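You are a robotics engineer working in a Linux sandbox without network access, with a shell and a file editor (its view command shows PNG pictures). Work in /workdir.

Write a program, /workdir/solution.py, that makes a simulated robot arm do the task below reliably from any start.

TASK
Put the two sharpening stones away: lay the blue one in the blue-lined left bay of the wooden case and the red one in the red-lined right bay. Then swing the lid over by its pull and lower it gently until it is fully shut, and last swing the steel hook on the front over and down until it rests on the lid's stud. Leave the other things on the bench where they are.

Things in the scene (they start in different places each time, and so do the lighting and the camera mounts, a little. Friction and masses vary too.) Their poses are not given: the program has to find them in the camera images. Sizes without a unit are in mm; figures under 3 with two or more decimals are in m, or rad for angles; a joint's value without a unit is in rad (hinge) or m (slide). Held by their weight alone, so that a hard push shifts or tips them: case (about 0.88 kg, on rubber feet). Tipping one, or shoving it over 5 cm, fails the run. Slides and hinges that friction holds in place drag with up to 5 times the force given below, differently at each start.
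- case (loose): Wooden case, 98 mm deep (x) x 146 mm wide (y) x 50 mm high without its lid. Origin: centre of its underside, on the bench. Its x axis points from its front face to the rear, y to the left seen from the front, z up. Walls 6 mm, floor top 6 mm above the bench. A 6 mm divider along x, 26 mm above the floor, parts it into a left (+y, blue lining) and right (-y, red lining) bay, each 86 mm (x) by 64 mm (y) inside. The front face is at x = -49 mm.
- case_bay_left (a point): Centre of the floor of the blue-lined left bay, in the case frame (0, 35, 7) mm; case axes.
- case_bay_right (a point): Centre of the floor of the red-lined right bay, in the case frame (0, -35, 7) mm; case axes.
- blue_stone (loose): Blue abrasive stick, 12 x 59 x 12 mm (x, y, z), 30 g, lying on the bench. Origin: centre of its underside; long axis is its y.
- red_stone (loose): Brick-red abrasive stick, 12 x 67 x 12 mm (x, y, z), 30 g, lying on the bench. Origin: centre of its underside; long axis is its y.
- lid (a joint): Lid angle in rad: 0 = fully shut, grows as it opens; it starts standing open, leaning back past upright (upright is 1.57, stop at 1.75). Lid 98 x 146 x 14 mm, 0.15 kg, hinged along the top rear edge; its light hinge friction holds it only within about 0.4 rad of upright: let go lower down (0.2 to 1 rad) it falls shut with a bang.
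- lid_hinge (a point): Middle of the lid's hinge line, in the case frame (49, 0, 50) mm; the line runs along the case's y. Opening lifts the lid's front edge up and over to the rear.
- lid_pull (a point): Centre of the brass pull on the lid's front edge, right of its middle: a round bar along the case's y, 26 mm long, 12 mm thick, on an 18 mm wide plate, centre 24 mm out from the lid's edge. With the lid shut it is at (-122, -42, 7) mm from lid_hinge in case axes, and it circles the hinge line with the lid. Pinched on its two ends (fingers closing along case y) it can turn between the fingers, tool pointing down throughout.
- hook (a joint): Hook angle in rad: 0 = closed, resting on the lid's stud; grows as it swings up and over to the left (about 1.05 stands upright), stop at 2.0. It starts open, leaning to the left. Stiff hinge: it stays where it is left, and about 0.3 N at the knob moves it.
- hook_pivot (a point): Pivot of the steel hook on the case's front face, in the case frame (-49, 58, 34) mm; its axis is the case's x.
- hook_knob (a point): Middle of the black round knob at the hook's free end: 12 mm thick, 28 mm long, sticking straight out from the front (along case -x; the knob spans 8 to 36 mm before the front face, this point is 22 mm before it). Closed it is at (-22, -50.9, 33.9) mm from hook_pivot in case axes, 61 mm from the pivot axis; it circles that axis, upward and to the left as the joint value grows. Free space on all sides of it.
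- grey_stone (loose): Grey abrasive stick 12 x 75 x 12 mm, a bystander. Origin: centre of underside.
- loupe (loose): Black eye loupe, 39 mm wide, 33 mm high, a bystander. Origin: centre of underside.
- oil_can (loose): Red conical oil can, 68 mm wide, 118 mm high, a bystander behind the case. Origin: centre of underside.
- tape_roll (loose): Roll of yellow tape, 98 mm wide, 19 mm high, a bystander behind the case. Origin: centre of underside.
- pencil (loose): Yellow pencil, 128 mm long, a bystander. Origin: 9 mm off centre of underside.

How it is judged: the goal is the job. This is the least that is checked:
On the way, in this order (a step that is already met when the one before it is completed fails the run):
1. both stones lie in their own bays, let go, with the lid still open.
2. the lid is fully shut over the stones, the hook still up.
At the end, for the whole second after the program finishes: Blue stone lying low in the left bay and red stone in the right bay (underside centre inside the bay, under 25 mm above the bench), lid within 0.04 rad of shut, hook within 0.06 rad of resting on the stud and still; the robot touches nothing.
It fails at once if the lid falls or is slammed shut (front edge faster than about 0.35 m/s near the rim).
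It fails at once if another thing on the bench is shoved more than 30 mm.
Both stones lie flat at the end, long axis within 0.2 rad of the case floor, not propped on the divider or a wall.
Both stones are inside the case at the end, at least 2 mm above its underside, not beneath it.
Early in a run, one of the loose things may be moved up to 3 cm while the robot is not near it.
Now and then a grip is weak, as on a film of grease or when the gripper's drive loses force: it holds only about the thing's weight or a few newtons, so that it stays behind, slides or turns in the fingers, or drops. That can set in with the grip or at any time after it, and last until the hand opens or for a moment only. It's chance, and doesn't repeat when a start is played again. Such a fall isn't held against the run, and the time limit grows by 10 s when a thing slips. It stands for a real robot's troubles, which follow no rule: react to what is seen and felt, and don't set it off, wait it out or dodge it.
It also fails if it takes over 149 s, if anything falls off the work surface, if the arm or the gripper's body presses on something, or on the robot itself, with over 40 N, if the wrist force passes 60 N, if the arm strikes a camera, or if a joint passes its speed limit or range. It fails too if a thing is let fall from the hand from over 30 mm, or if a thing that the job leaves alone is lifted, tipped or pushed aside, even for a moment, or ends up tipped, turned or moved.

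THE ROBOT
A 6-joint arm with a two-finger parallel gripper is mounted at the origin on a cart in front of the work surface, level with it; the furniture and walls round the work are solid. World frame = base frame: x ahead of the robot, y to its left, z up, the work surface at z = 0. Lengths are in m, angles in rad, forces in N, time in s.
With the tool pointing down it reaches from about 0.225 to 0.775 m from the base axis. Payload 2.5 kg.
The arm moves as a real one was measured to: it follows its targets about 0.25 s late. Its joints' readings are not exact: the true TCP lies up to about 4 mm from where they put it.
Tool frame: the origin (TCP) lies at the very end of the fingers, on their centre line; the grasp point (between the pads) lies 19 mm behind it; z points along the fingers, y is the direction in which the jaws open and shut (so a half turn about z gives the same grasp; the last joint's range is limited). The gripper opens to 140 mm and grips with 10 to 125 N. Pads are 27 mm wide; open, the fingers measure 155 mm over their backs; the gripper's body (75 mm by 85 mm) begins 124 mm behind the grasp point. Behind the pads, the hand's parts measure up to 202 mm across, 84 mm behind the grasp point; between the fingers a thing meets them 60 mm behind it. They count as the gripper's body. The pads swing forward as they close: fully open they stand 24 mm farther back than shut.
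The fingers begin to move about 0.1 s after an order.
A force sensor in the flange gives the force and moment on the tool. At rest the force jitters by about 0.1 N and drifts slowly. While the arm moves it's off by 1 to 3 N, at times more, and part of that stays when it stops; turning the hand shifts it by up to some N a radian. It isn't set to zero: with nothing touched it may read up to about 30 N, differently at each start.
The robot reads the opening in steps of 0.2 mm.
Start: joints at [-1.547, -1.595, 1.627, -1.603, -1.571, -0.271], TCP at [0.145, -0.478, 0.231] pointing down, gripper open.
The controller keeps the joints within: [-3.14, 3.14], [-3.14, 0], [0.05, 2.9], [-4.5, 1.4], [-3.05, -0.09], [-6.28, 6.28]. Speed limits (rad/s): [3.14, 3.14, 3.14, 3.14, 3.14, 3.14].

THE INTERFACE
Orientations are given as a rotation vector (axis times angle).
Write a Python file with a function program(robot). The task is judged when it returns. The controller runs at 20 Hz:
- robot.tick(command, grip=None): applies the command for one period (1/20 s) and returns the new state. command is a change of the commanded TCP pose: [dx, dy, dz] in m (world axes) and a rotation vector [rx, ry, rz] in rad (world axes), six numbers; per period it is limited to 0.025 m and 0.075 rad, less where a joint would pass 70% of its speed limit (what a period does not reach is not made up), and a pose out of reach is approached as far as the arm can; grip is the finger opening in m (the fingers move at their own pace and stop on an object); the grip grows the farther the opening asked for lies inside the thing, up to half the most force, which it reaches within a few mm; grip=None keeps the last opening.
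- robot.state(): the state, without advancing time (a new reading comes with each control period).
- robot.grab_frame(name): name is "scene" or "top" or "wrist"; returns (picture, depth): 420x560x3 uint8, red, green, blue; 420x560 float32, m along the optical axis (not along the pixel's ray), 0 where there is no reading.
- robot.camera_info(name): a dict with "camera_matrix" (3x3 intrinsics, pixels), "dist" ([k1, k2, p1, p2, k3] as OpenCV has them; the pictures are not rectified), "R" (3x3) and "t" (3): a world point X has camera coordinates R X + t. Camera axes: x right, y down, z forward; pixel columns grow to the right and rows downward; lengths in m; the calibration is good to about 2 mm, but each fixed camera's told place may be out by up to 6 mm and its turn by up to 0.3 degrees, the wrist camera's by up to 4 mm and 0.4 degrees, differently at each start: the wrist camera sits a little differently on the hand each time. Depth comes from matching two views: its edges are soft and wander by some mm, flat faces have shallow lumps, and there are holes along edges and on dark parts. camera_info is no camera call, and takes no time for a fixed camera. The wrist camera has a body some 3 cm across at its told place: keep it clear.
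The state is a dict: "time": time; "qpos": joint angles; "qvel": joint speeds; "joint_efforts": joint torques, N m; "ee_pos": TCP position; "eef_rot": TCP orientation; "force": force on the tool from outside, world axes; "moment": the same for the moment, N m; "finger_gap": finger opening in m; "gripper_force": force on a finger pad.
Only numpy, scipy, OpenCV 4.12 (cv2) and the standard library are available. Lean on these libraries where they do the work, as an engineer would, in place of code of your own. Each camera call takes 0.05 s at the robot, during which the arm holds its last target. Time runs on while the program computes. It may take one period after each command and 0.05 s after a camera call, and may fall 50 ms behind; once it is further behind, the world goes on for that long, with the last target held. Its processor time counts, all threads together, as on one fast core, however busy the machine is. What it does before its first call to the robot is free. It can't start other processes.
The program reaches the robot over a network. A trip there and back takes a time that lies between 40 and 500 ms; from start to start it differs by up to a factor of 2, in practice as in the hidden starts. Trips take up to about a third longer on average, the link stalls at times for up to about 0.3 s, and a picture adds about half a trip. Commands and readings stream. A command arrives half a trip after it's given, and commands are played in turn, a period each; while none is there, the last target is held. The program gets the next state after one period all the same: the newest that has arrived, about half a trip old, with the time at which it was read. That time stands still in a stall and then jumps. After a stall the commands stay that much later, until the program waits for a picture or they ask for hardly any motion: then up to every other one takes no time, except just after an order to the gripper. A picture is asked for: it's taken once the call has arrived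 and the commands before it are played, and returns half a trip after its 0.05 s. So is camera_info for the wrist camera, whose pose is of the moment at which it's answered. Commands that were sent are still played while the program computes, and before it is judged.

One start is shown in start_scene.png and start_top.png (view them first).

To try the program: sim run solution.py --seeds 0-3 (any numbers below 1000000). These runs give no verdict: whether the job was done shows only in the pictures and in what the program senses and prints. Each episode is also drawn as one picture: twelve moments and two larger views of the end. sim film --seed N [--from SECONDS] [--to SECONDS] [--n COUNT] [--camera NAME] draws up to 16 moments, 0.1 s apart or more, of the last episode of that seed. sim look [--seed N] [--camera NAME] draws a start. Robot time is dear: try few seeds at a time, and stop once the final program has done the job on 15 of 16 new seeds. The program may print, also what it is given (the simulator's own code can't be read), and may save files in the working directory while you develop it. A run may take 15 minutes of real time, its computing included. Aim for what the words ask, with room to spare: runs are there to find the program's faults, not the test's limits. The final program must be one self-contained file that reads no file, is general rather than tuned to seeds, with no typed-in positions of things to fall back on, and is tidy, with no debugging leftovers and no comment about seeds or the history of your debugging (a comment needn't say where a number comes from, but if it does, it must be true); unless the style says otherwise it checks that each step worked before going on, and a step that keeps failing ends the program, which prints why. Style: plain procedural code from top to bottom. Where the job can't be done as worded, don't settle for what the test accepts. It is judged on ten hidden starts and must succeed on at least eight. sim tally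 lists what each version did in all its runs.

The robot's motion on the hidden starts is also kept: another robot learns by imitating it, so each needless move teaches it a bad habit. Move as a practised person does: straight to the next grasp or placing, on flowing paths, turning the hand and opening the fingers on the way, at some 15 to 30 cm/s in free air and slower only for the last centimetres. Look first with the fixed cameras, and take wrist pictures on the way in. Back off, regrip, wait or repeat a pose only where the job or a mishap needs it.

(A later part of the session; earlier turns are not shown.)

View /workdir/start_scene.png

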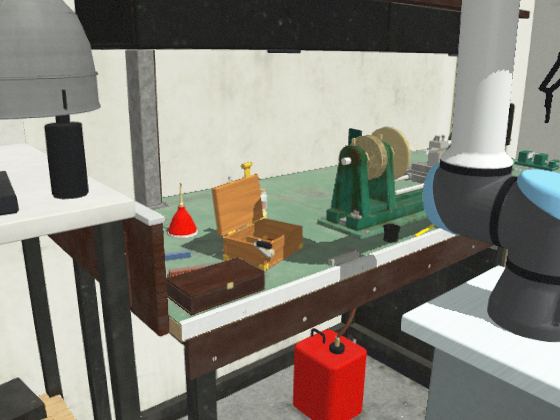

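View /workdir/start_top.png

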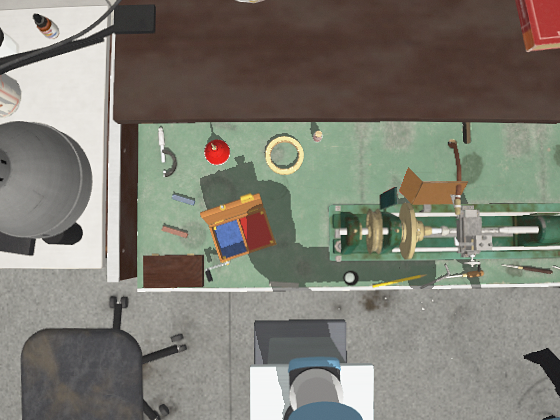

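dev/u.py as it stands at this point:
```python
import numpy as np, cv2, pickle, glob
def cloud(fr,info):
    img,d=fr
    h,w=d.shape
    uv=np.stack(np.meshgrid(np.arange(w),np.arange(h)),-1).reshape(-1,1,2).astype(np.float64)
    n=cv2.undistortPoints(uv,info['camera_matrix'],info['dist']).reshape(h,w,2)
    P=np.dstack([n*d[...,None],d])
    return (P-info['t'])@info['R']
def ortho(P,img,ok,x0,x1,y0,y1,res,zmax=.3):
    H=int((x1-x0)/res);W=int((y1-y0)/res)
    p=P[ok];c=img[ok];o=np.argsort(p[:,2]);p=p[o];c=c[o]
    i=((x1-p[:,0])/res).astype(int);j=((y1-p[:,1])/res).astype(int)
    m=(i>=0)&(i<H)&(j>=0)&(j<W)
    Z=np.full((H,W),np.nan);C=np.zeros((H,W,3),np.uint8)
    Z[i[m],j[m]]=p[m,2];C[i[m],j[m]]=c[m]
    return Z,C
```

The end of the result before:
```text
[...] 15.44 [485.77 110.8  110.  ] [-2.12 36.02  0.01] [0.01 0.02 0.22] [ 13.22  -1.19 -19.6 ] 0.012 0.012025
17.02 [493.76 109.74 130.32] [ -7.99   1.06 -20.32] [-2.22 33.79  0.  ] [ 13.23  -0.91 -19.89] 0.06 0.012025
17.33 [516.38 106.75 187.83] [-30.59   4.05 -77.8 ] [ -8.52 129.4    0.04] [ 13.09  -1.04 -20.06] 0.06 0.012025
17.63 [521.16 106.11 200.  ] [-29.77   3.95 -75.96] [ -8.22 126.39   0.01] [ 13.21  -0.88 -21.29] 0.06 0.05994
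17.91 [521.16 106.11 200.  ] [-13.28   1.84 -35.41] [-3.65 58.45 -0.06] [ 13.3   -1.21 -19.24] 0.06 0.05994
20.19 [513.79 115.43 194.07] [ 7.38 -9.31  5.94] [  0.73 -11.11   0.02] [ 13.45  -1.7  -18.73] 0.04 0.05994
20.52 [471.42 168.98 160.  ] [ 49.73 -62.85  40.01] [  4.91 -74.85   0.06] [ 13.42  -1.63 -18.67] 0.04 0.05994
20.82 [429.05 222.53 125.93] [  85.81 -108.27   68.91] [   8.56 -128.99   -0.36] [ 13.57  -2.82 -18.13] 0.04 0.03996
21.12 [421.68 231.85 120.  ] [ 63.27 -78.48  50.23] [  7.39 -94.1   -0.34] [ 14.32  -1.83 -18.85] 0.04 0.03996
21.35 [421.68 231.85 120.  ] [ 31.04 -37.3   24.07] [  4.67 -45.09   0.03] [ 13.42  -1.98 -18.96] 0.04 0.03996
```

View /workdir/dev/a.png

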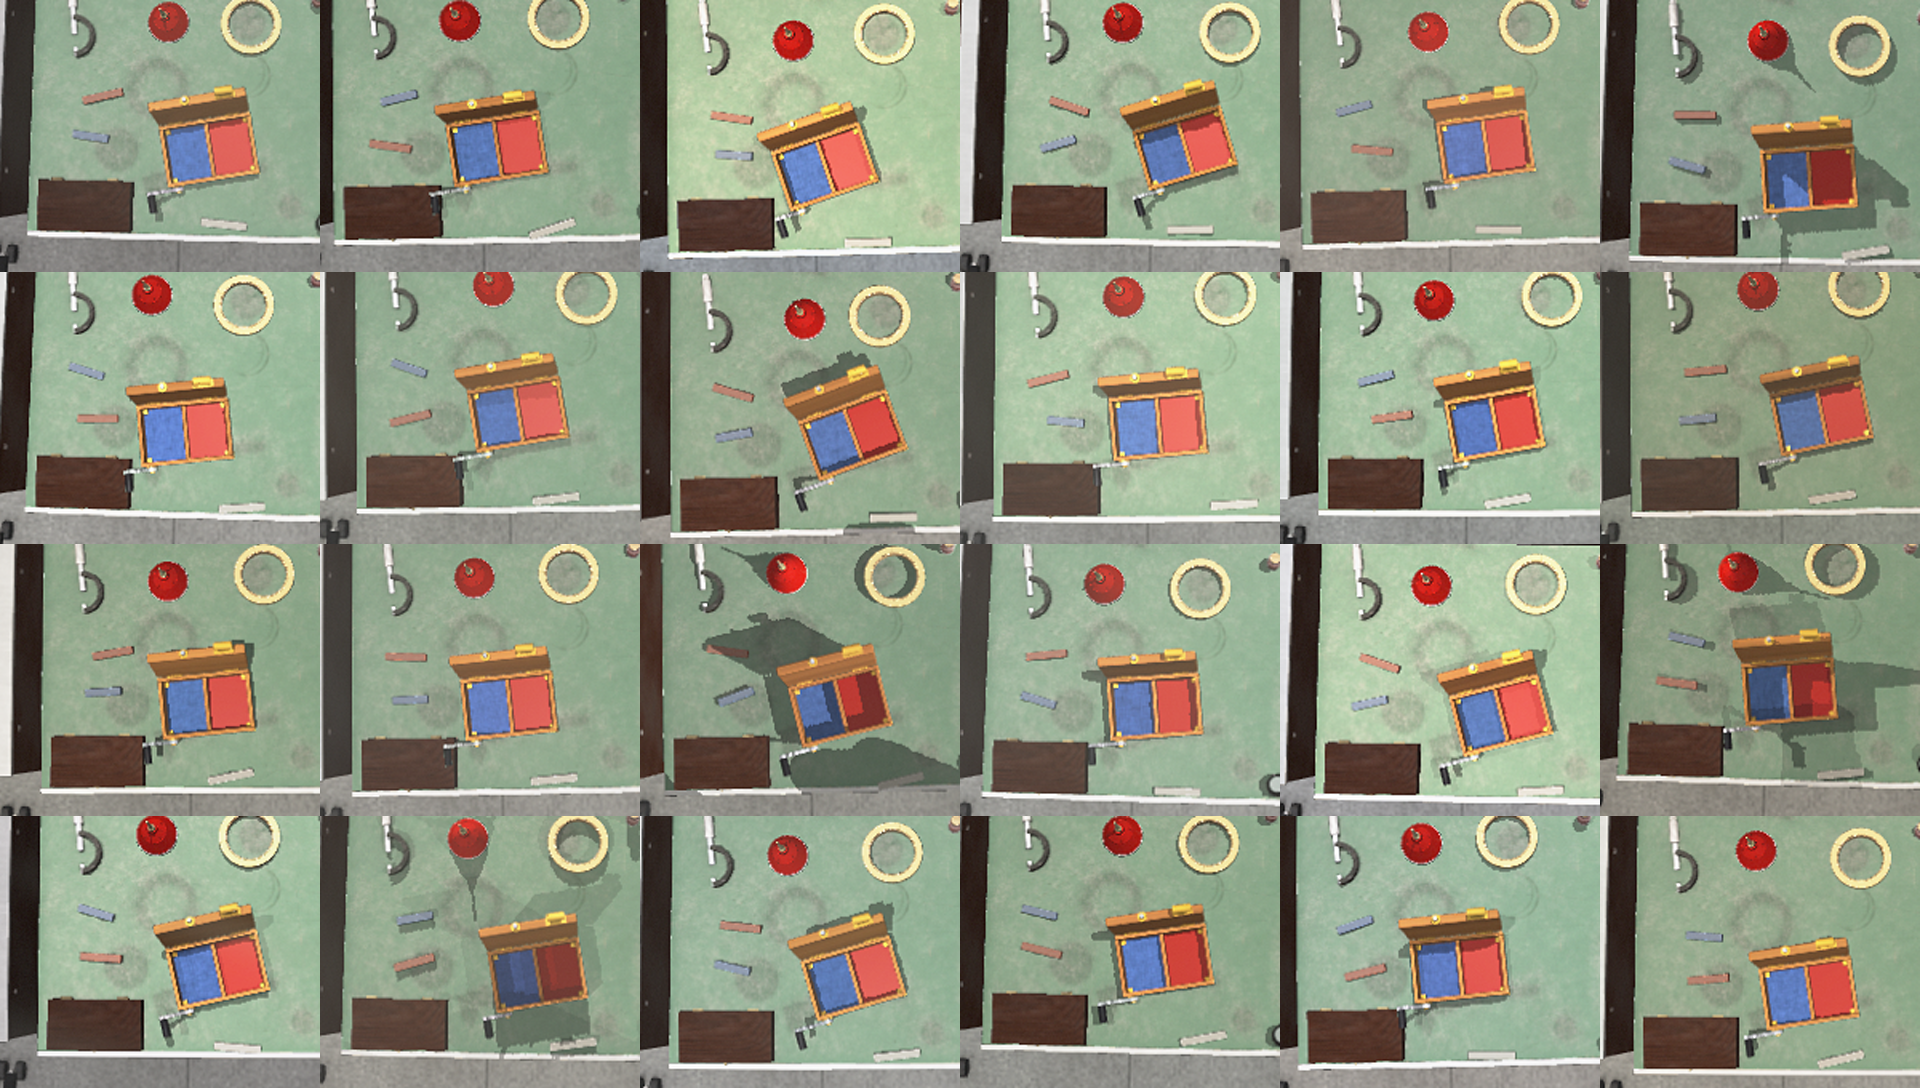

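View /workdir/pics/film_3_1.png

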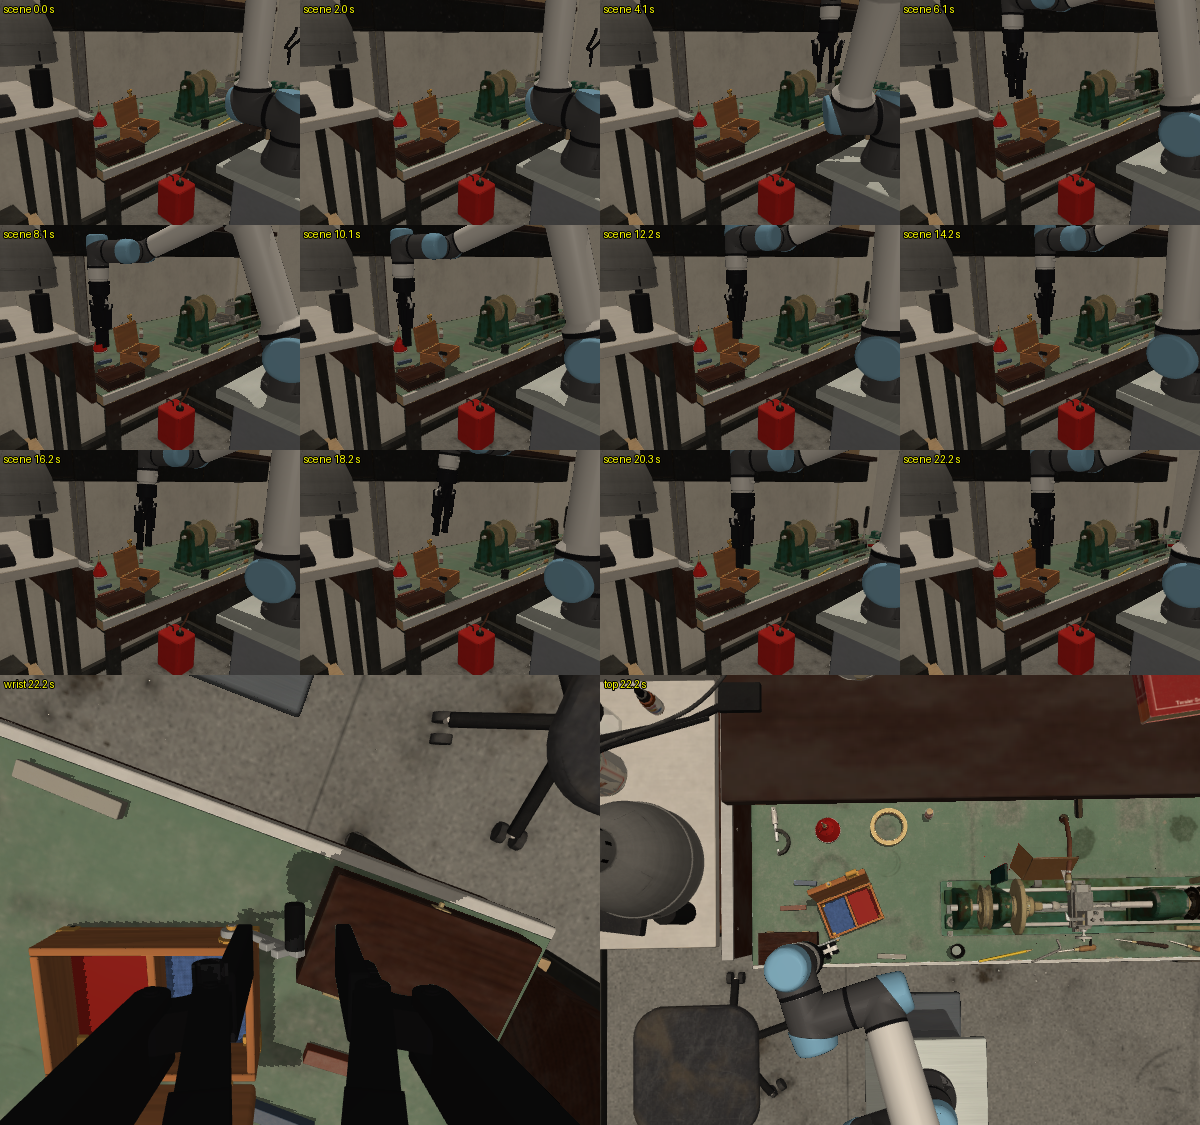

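```bash
cd /workdir; mkdir -p data/top data/wl; i=6; for f in $(ls pics/look* | sort -t_ -k2 -n); do mv $f data/top/$i.png; i=$((i+1)); done; for s in $(seq 0 39); do f=$(sim look --seed $s --camera wrist | cut -d' ' -f2); mv $f data/wl/$s.png; done
python3 -c "
import cv2,numpy as np,glob,pickle
ims=[cv2.imread(f'data/wl/{i}.png') for i in range(12)]
c=[cv2.resize(np.hstack([i[225:315,90:150],i[225:315,405:465]]),None,fx=3.5,fy=3.5,interpolation=0) for i in ims]
cv2.imwrite('dev/a.png',np.vstack([np.hstack(c[i:i+4]) for i in range(0,12,4)]))
D=pickle.load(open(sorted(glob.glob('data/ex*'))[1],'rb'))
o=[]
for k in (2,4,6,8):
  s=D['shots'][k];d=s['f'][1];z=(s['i']['t']*0)
  import sys;sys.path.insert(0,'dev');from u import cloud
  P=cloud(s['f'],s['i']);V=cv2.applyColorMap(np.clip(P[...,2]/(.06 if k<5 else .2)*240+15,0,255).astype(np.uint8),cv2.COLORMAP_TURBO);V[d==0]=0
  o.append(np.vstack([cv2.convertScaleAbs(s['f'][0][...,::-1],alpha=1.5),V]))
cv2.imwrite('dev/b.png',np.hstack(o))
s=D['shots'][0];P=cloud(s['f'],s['i']);m=(s['f'][1]>0)&(P[...,2]>.25)&(P[...,1]>.36)&(P[...,0]>.35)&(P[...,0]<.68);p=P[m]
for z in np.arange(.25,.6,.03):
  q=p[(p[:,2]>z)&(p[:,2]<z+.03)]
  if len(q):print(round(z,2),len(q),q[np.argsort(q[:,1])[min(3,len(q)-1)]])
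"
```

View /workdir/dev/a.png

View /workdir/dev/b.png

```text
0.25 109 [0.56583789 0.48147155 0.27402274]
0.28 246 [0.61012259 0.46719768 0.30616433]
0.31 424 [0.59079727 0.46253293 0.32968936]
0.34 572 [0.59294962 0.46134991 0.34474085]
0.37 964 [0.59737833 0.46187075 0.37147323]
0.4 1221 [0.58900208 0.46788114 0.40680086]
0.43 1549 [0.59292357 0.47464628 0.43345286]
0.46 2556 [0.5892474  0.48723953 0.46110515]
0.49 1585 [0.60246102 0.51208614 0.49230554]
0.52 335 [0.59657349 0.53705355 0.5212053 ]
0.55 96 [0.58554202 0.53825962 0.55133558]
```

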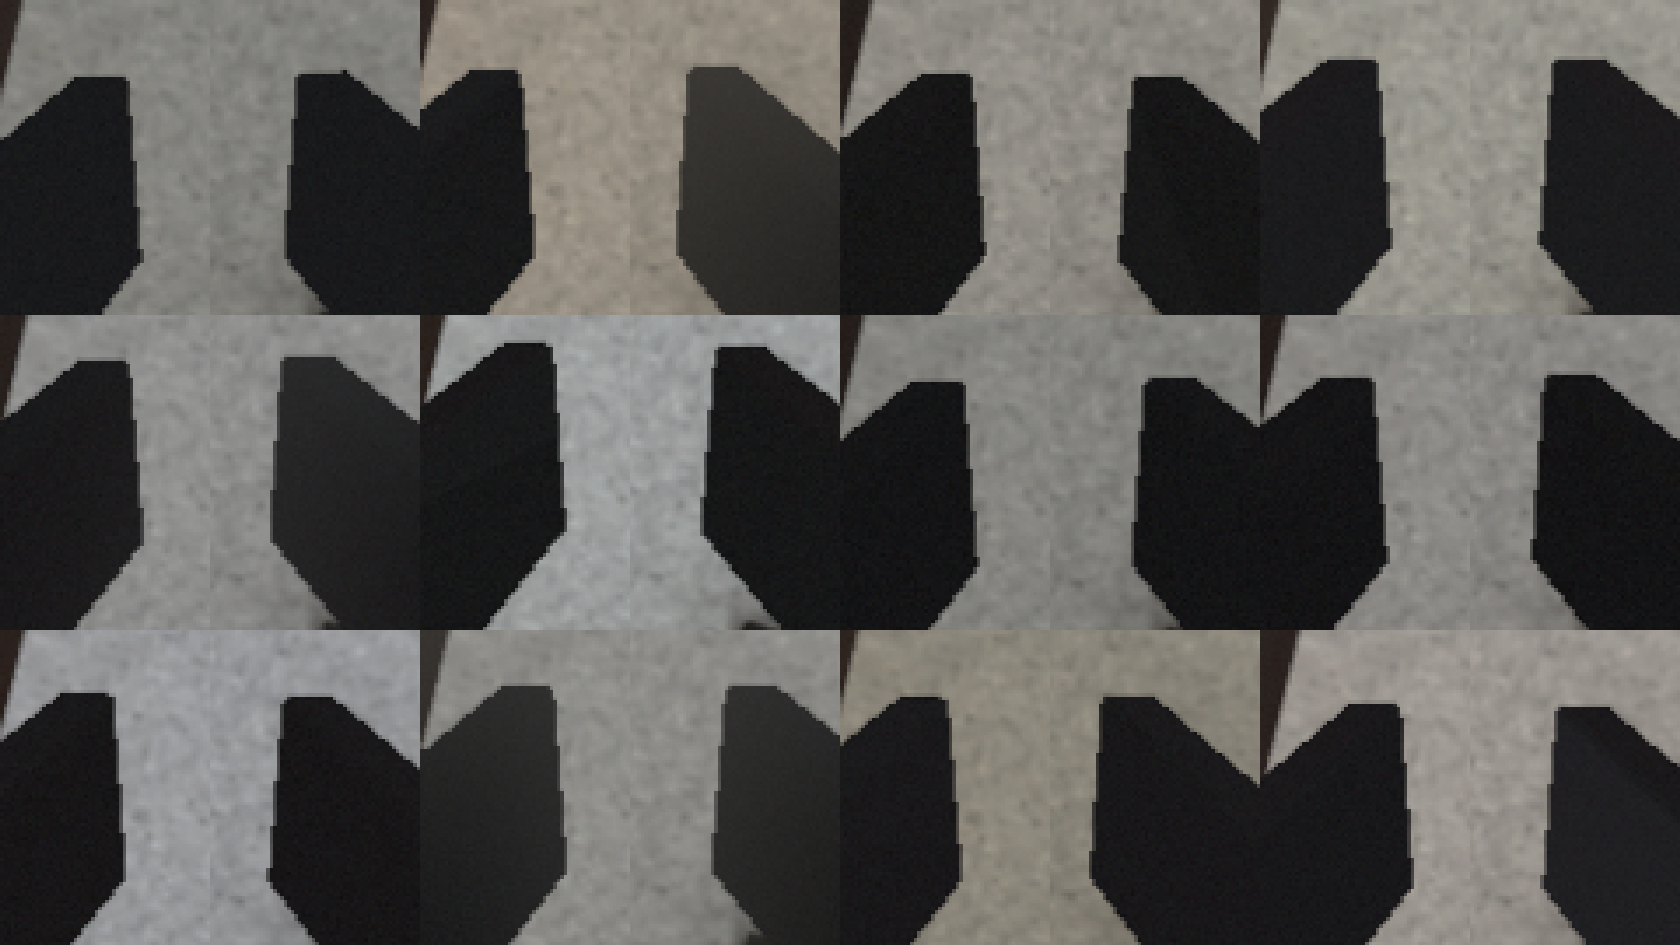

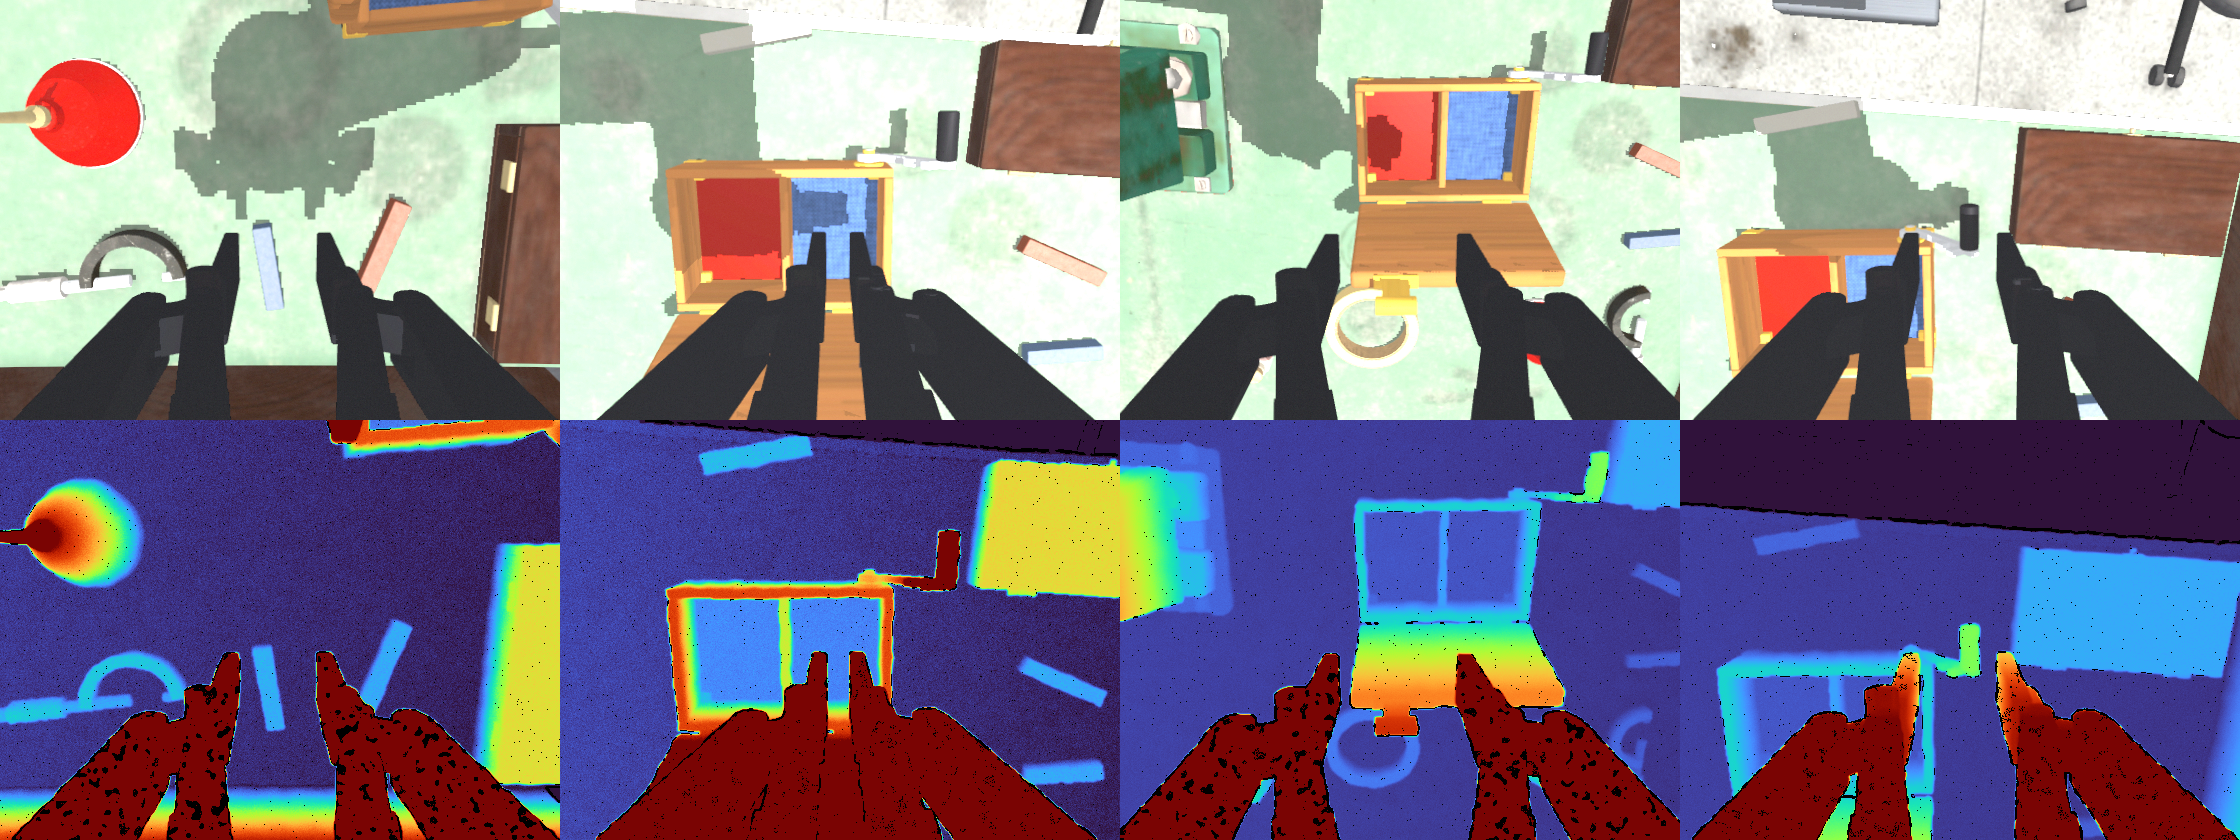

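```bash
cd /workdir; cat > dev/cal.py <<'E'
import sys;sys.path.insert(0,'dev')
from u import *
from scipy.spatial.transform import Rotation as Ro
from scipy.ndimage import map_coordinates
np.set_printoptions(linewidth=250,precision=2,suppress=True)
D=pickle.load(open(sorted(glob.glob('data/ex*'))[1],'rb'));s=D['shots'][1];i=s['i'];R=Ro.from_rotvec(s['s2']['eef_rot']).as_matrix()
mt=R.T@(-i['R'].T@i['t']-s['s2']['ee_pos']);mR=R.T@i['R'].T;K=i['camera_matrix'];dist=i['dist']
def proj(p): return cv2.projectPoints((np.atleast_2d(p)-mt)@mR,np.zeros(3),np.zeros(3),K,dist)[0][:,0]
print(proj([[.0135,-.07,-.024],[.0135,.07,-.024],[-.0135,-.07,-.024],[-.0135,.07,-.024]]))
out=[]
for k in range(40):
  g=cv2.imread(f'data/wl/{k}.png',0).astype(float);r=[]
  for side in (-1,1):
    u,v=np.round(proj([.0135,side*.07,-.024])[0]).astype(int)
    w=g[v-25:v+80,u-25:u+26][:,::side]
    lo=np.median(w[45:65,40:]);hi=np.median(w[45:65,:8]);f=np.clip((hi-w)/(hi-lo),0,1)
    e=lambda rows:[ (lambda j:j+1.5-f[y,j-2:j+2].sum())(np.argmax(f[y]>.6)) for y in rows]
    c=int(np.median(e(range(45,60))))
    cols=range(c+5,c+12)
    top=np.median([(lambda j:j+1.5-f[j-2:j+2,x].sum())(np.argmax(f[:,x]>.6)) for x in cols])
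    rows=np.arange(int(top)+4,int(top)+44);a=np.polyfit(rows,e(rows),1)
    r+=[u+side*(np.polyval(a,top)-25),v-25+top,a[0]]
  out.append(r)
o=np.array(out);print(o[:10]);print(o.mean(0),o.std(0),o.min(0),o.max(0));print(np.sort(o[:,3]-o[:,0]))
# finger front face x from depth
for D in [pickle.load(open(f,'rb')) for f in sorted(glob.glob('data/ex*'))]:
 for k in (1,2,4):
  s=D['shots'][k];R=Ro.from_rotvec(s['s2']['eef_rot']).as_matrix();P=(cloud(s['f'],s['i'])-s['s2']['ee_pos'])@R
  g=s['s']['finger_gap'];m=cv2.erode(((s['f'][0].max(2)<60)&(s['f'][1]>0)).astype(np.uint8),np.ones((5,5)))>0
  z0=-.024 if k==1 else 0
  m&=(P[...,2]<z0+.005)&(P[...,2]>z0-.03)&(P[...,0]>0)&(abs(P[...,1])<g/2+.015)
  print(g,m.sum(),np.percentile(P[m][:,0],[25,50,75])*1000)
E
python3 dev/cal.py
```

```text
[[125.44 240.52]
 [426.6  240.53]
 [129.51 294.75]
 [422.55 294.78]]
[[125.97 246.37  -0.08 429.39 245.33  -0.08]
 [118.34 244.38  -0.08 421.3  243.53  -0.08]
 [127.18 245.38  -0.08 428.09 246.42  -0.08]
 [122.94 241.25  -0.08 428.15 241.38  -0.08]
 [126.48 237.35  -0.08 425.04 236.43  -0.07]
 [127.41 232.22  -0.07 428.76 233.37  -0.08]
 [124.75 243.36  -0.08 431.48 242.37  -0.07]
 [121.75 242.26  -0.08 425.52 241.39  -0.07]
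 [121.77 242.3   -0.07 425.22 243.41  -0.08]
 [127.66 240.53  -0.07 431.77 240.49  -0.08]]
[124.13 241.21  -0.08 427.12 241.38  -0.08] [3.7  4.17 0.   3.74 4.03 0.01] [114.48 231.23  -0.09 419.17 232.39  -0.09] [131.45 247.4   -0.07 435.14 248.42  -0.06]
[298.04 298.56 298.69 298.93 299.37 299.44 300.29 300.34 300.86 300.91 301.34 301.55 302.04 302.32 302.35 302.53 302.95 302.96 303.12 303.18 303.36 303.42 303.45 303.58 303.77 303.95 304.1  304.44 304.51 304.75 304.79 305.21 305.22 305.38 305.75
 306.08 306.73 306.77 306.97 307.22]
0.140045 1149 [ 4.04  7.82 11.69]
0.03996 358 [ 7.85 11.68 12.12]
0.012025 259 [11.99 12.17 12.31]
0.140045 680 [ 3.55  8.61 11.24]
0.03996 314 [ 7.03 11.2  11.49]
0.012025 221 [11.17 11.34 11.54]
```

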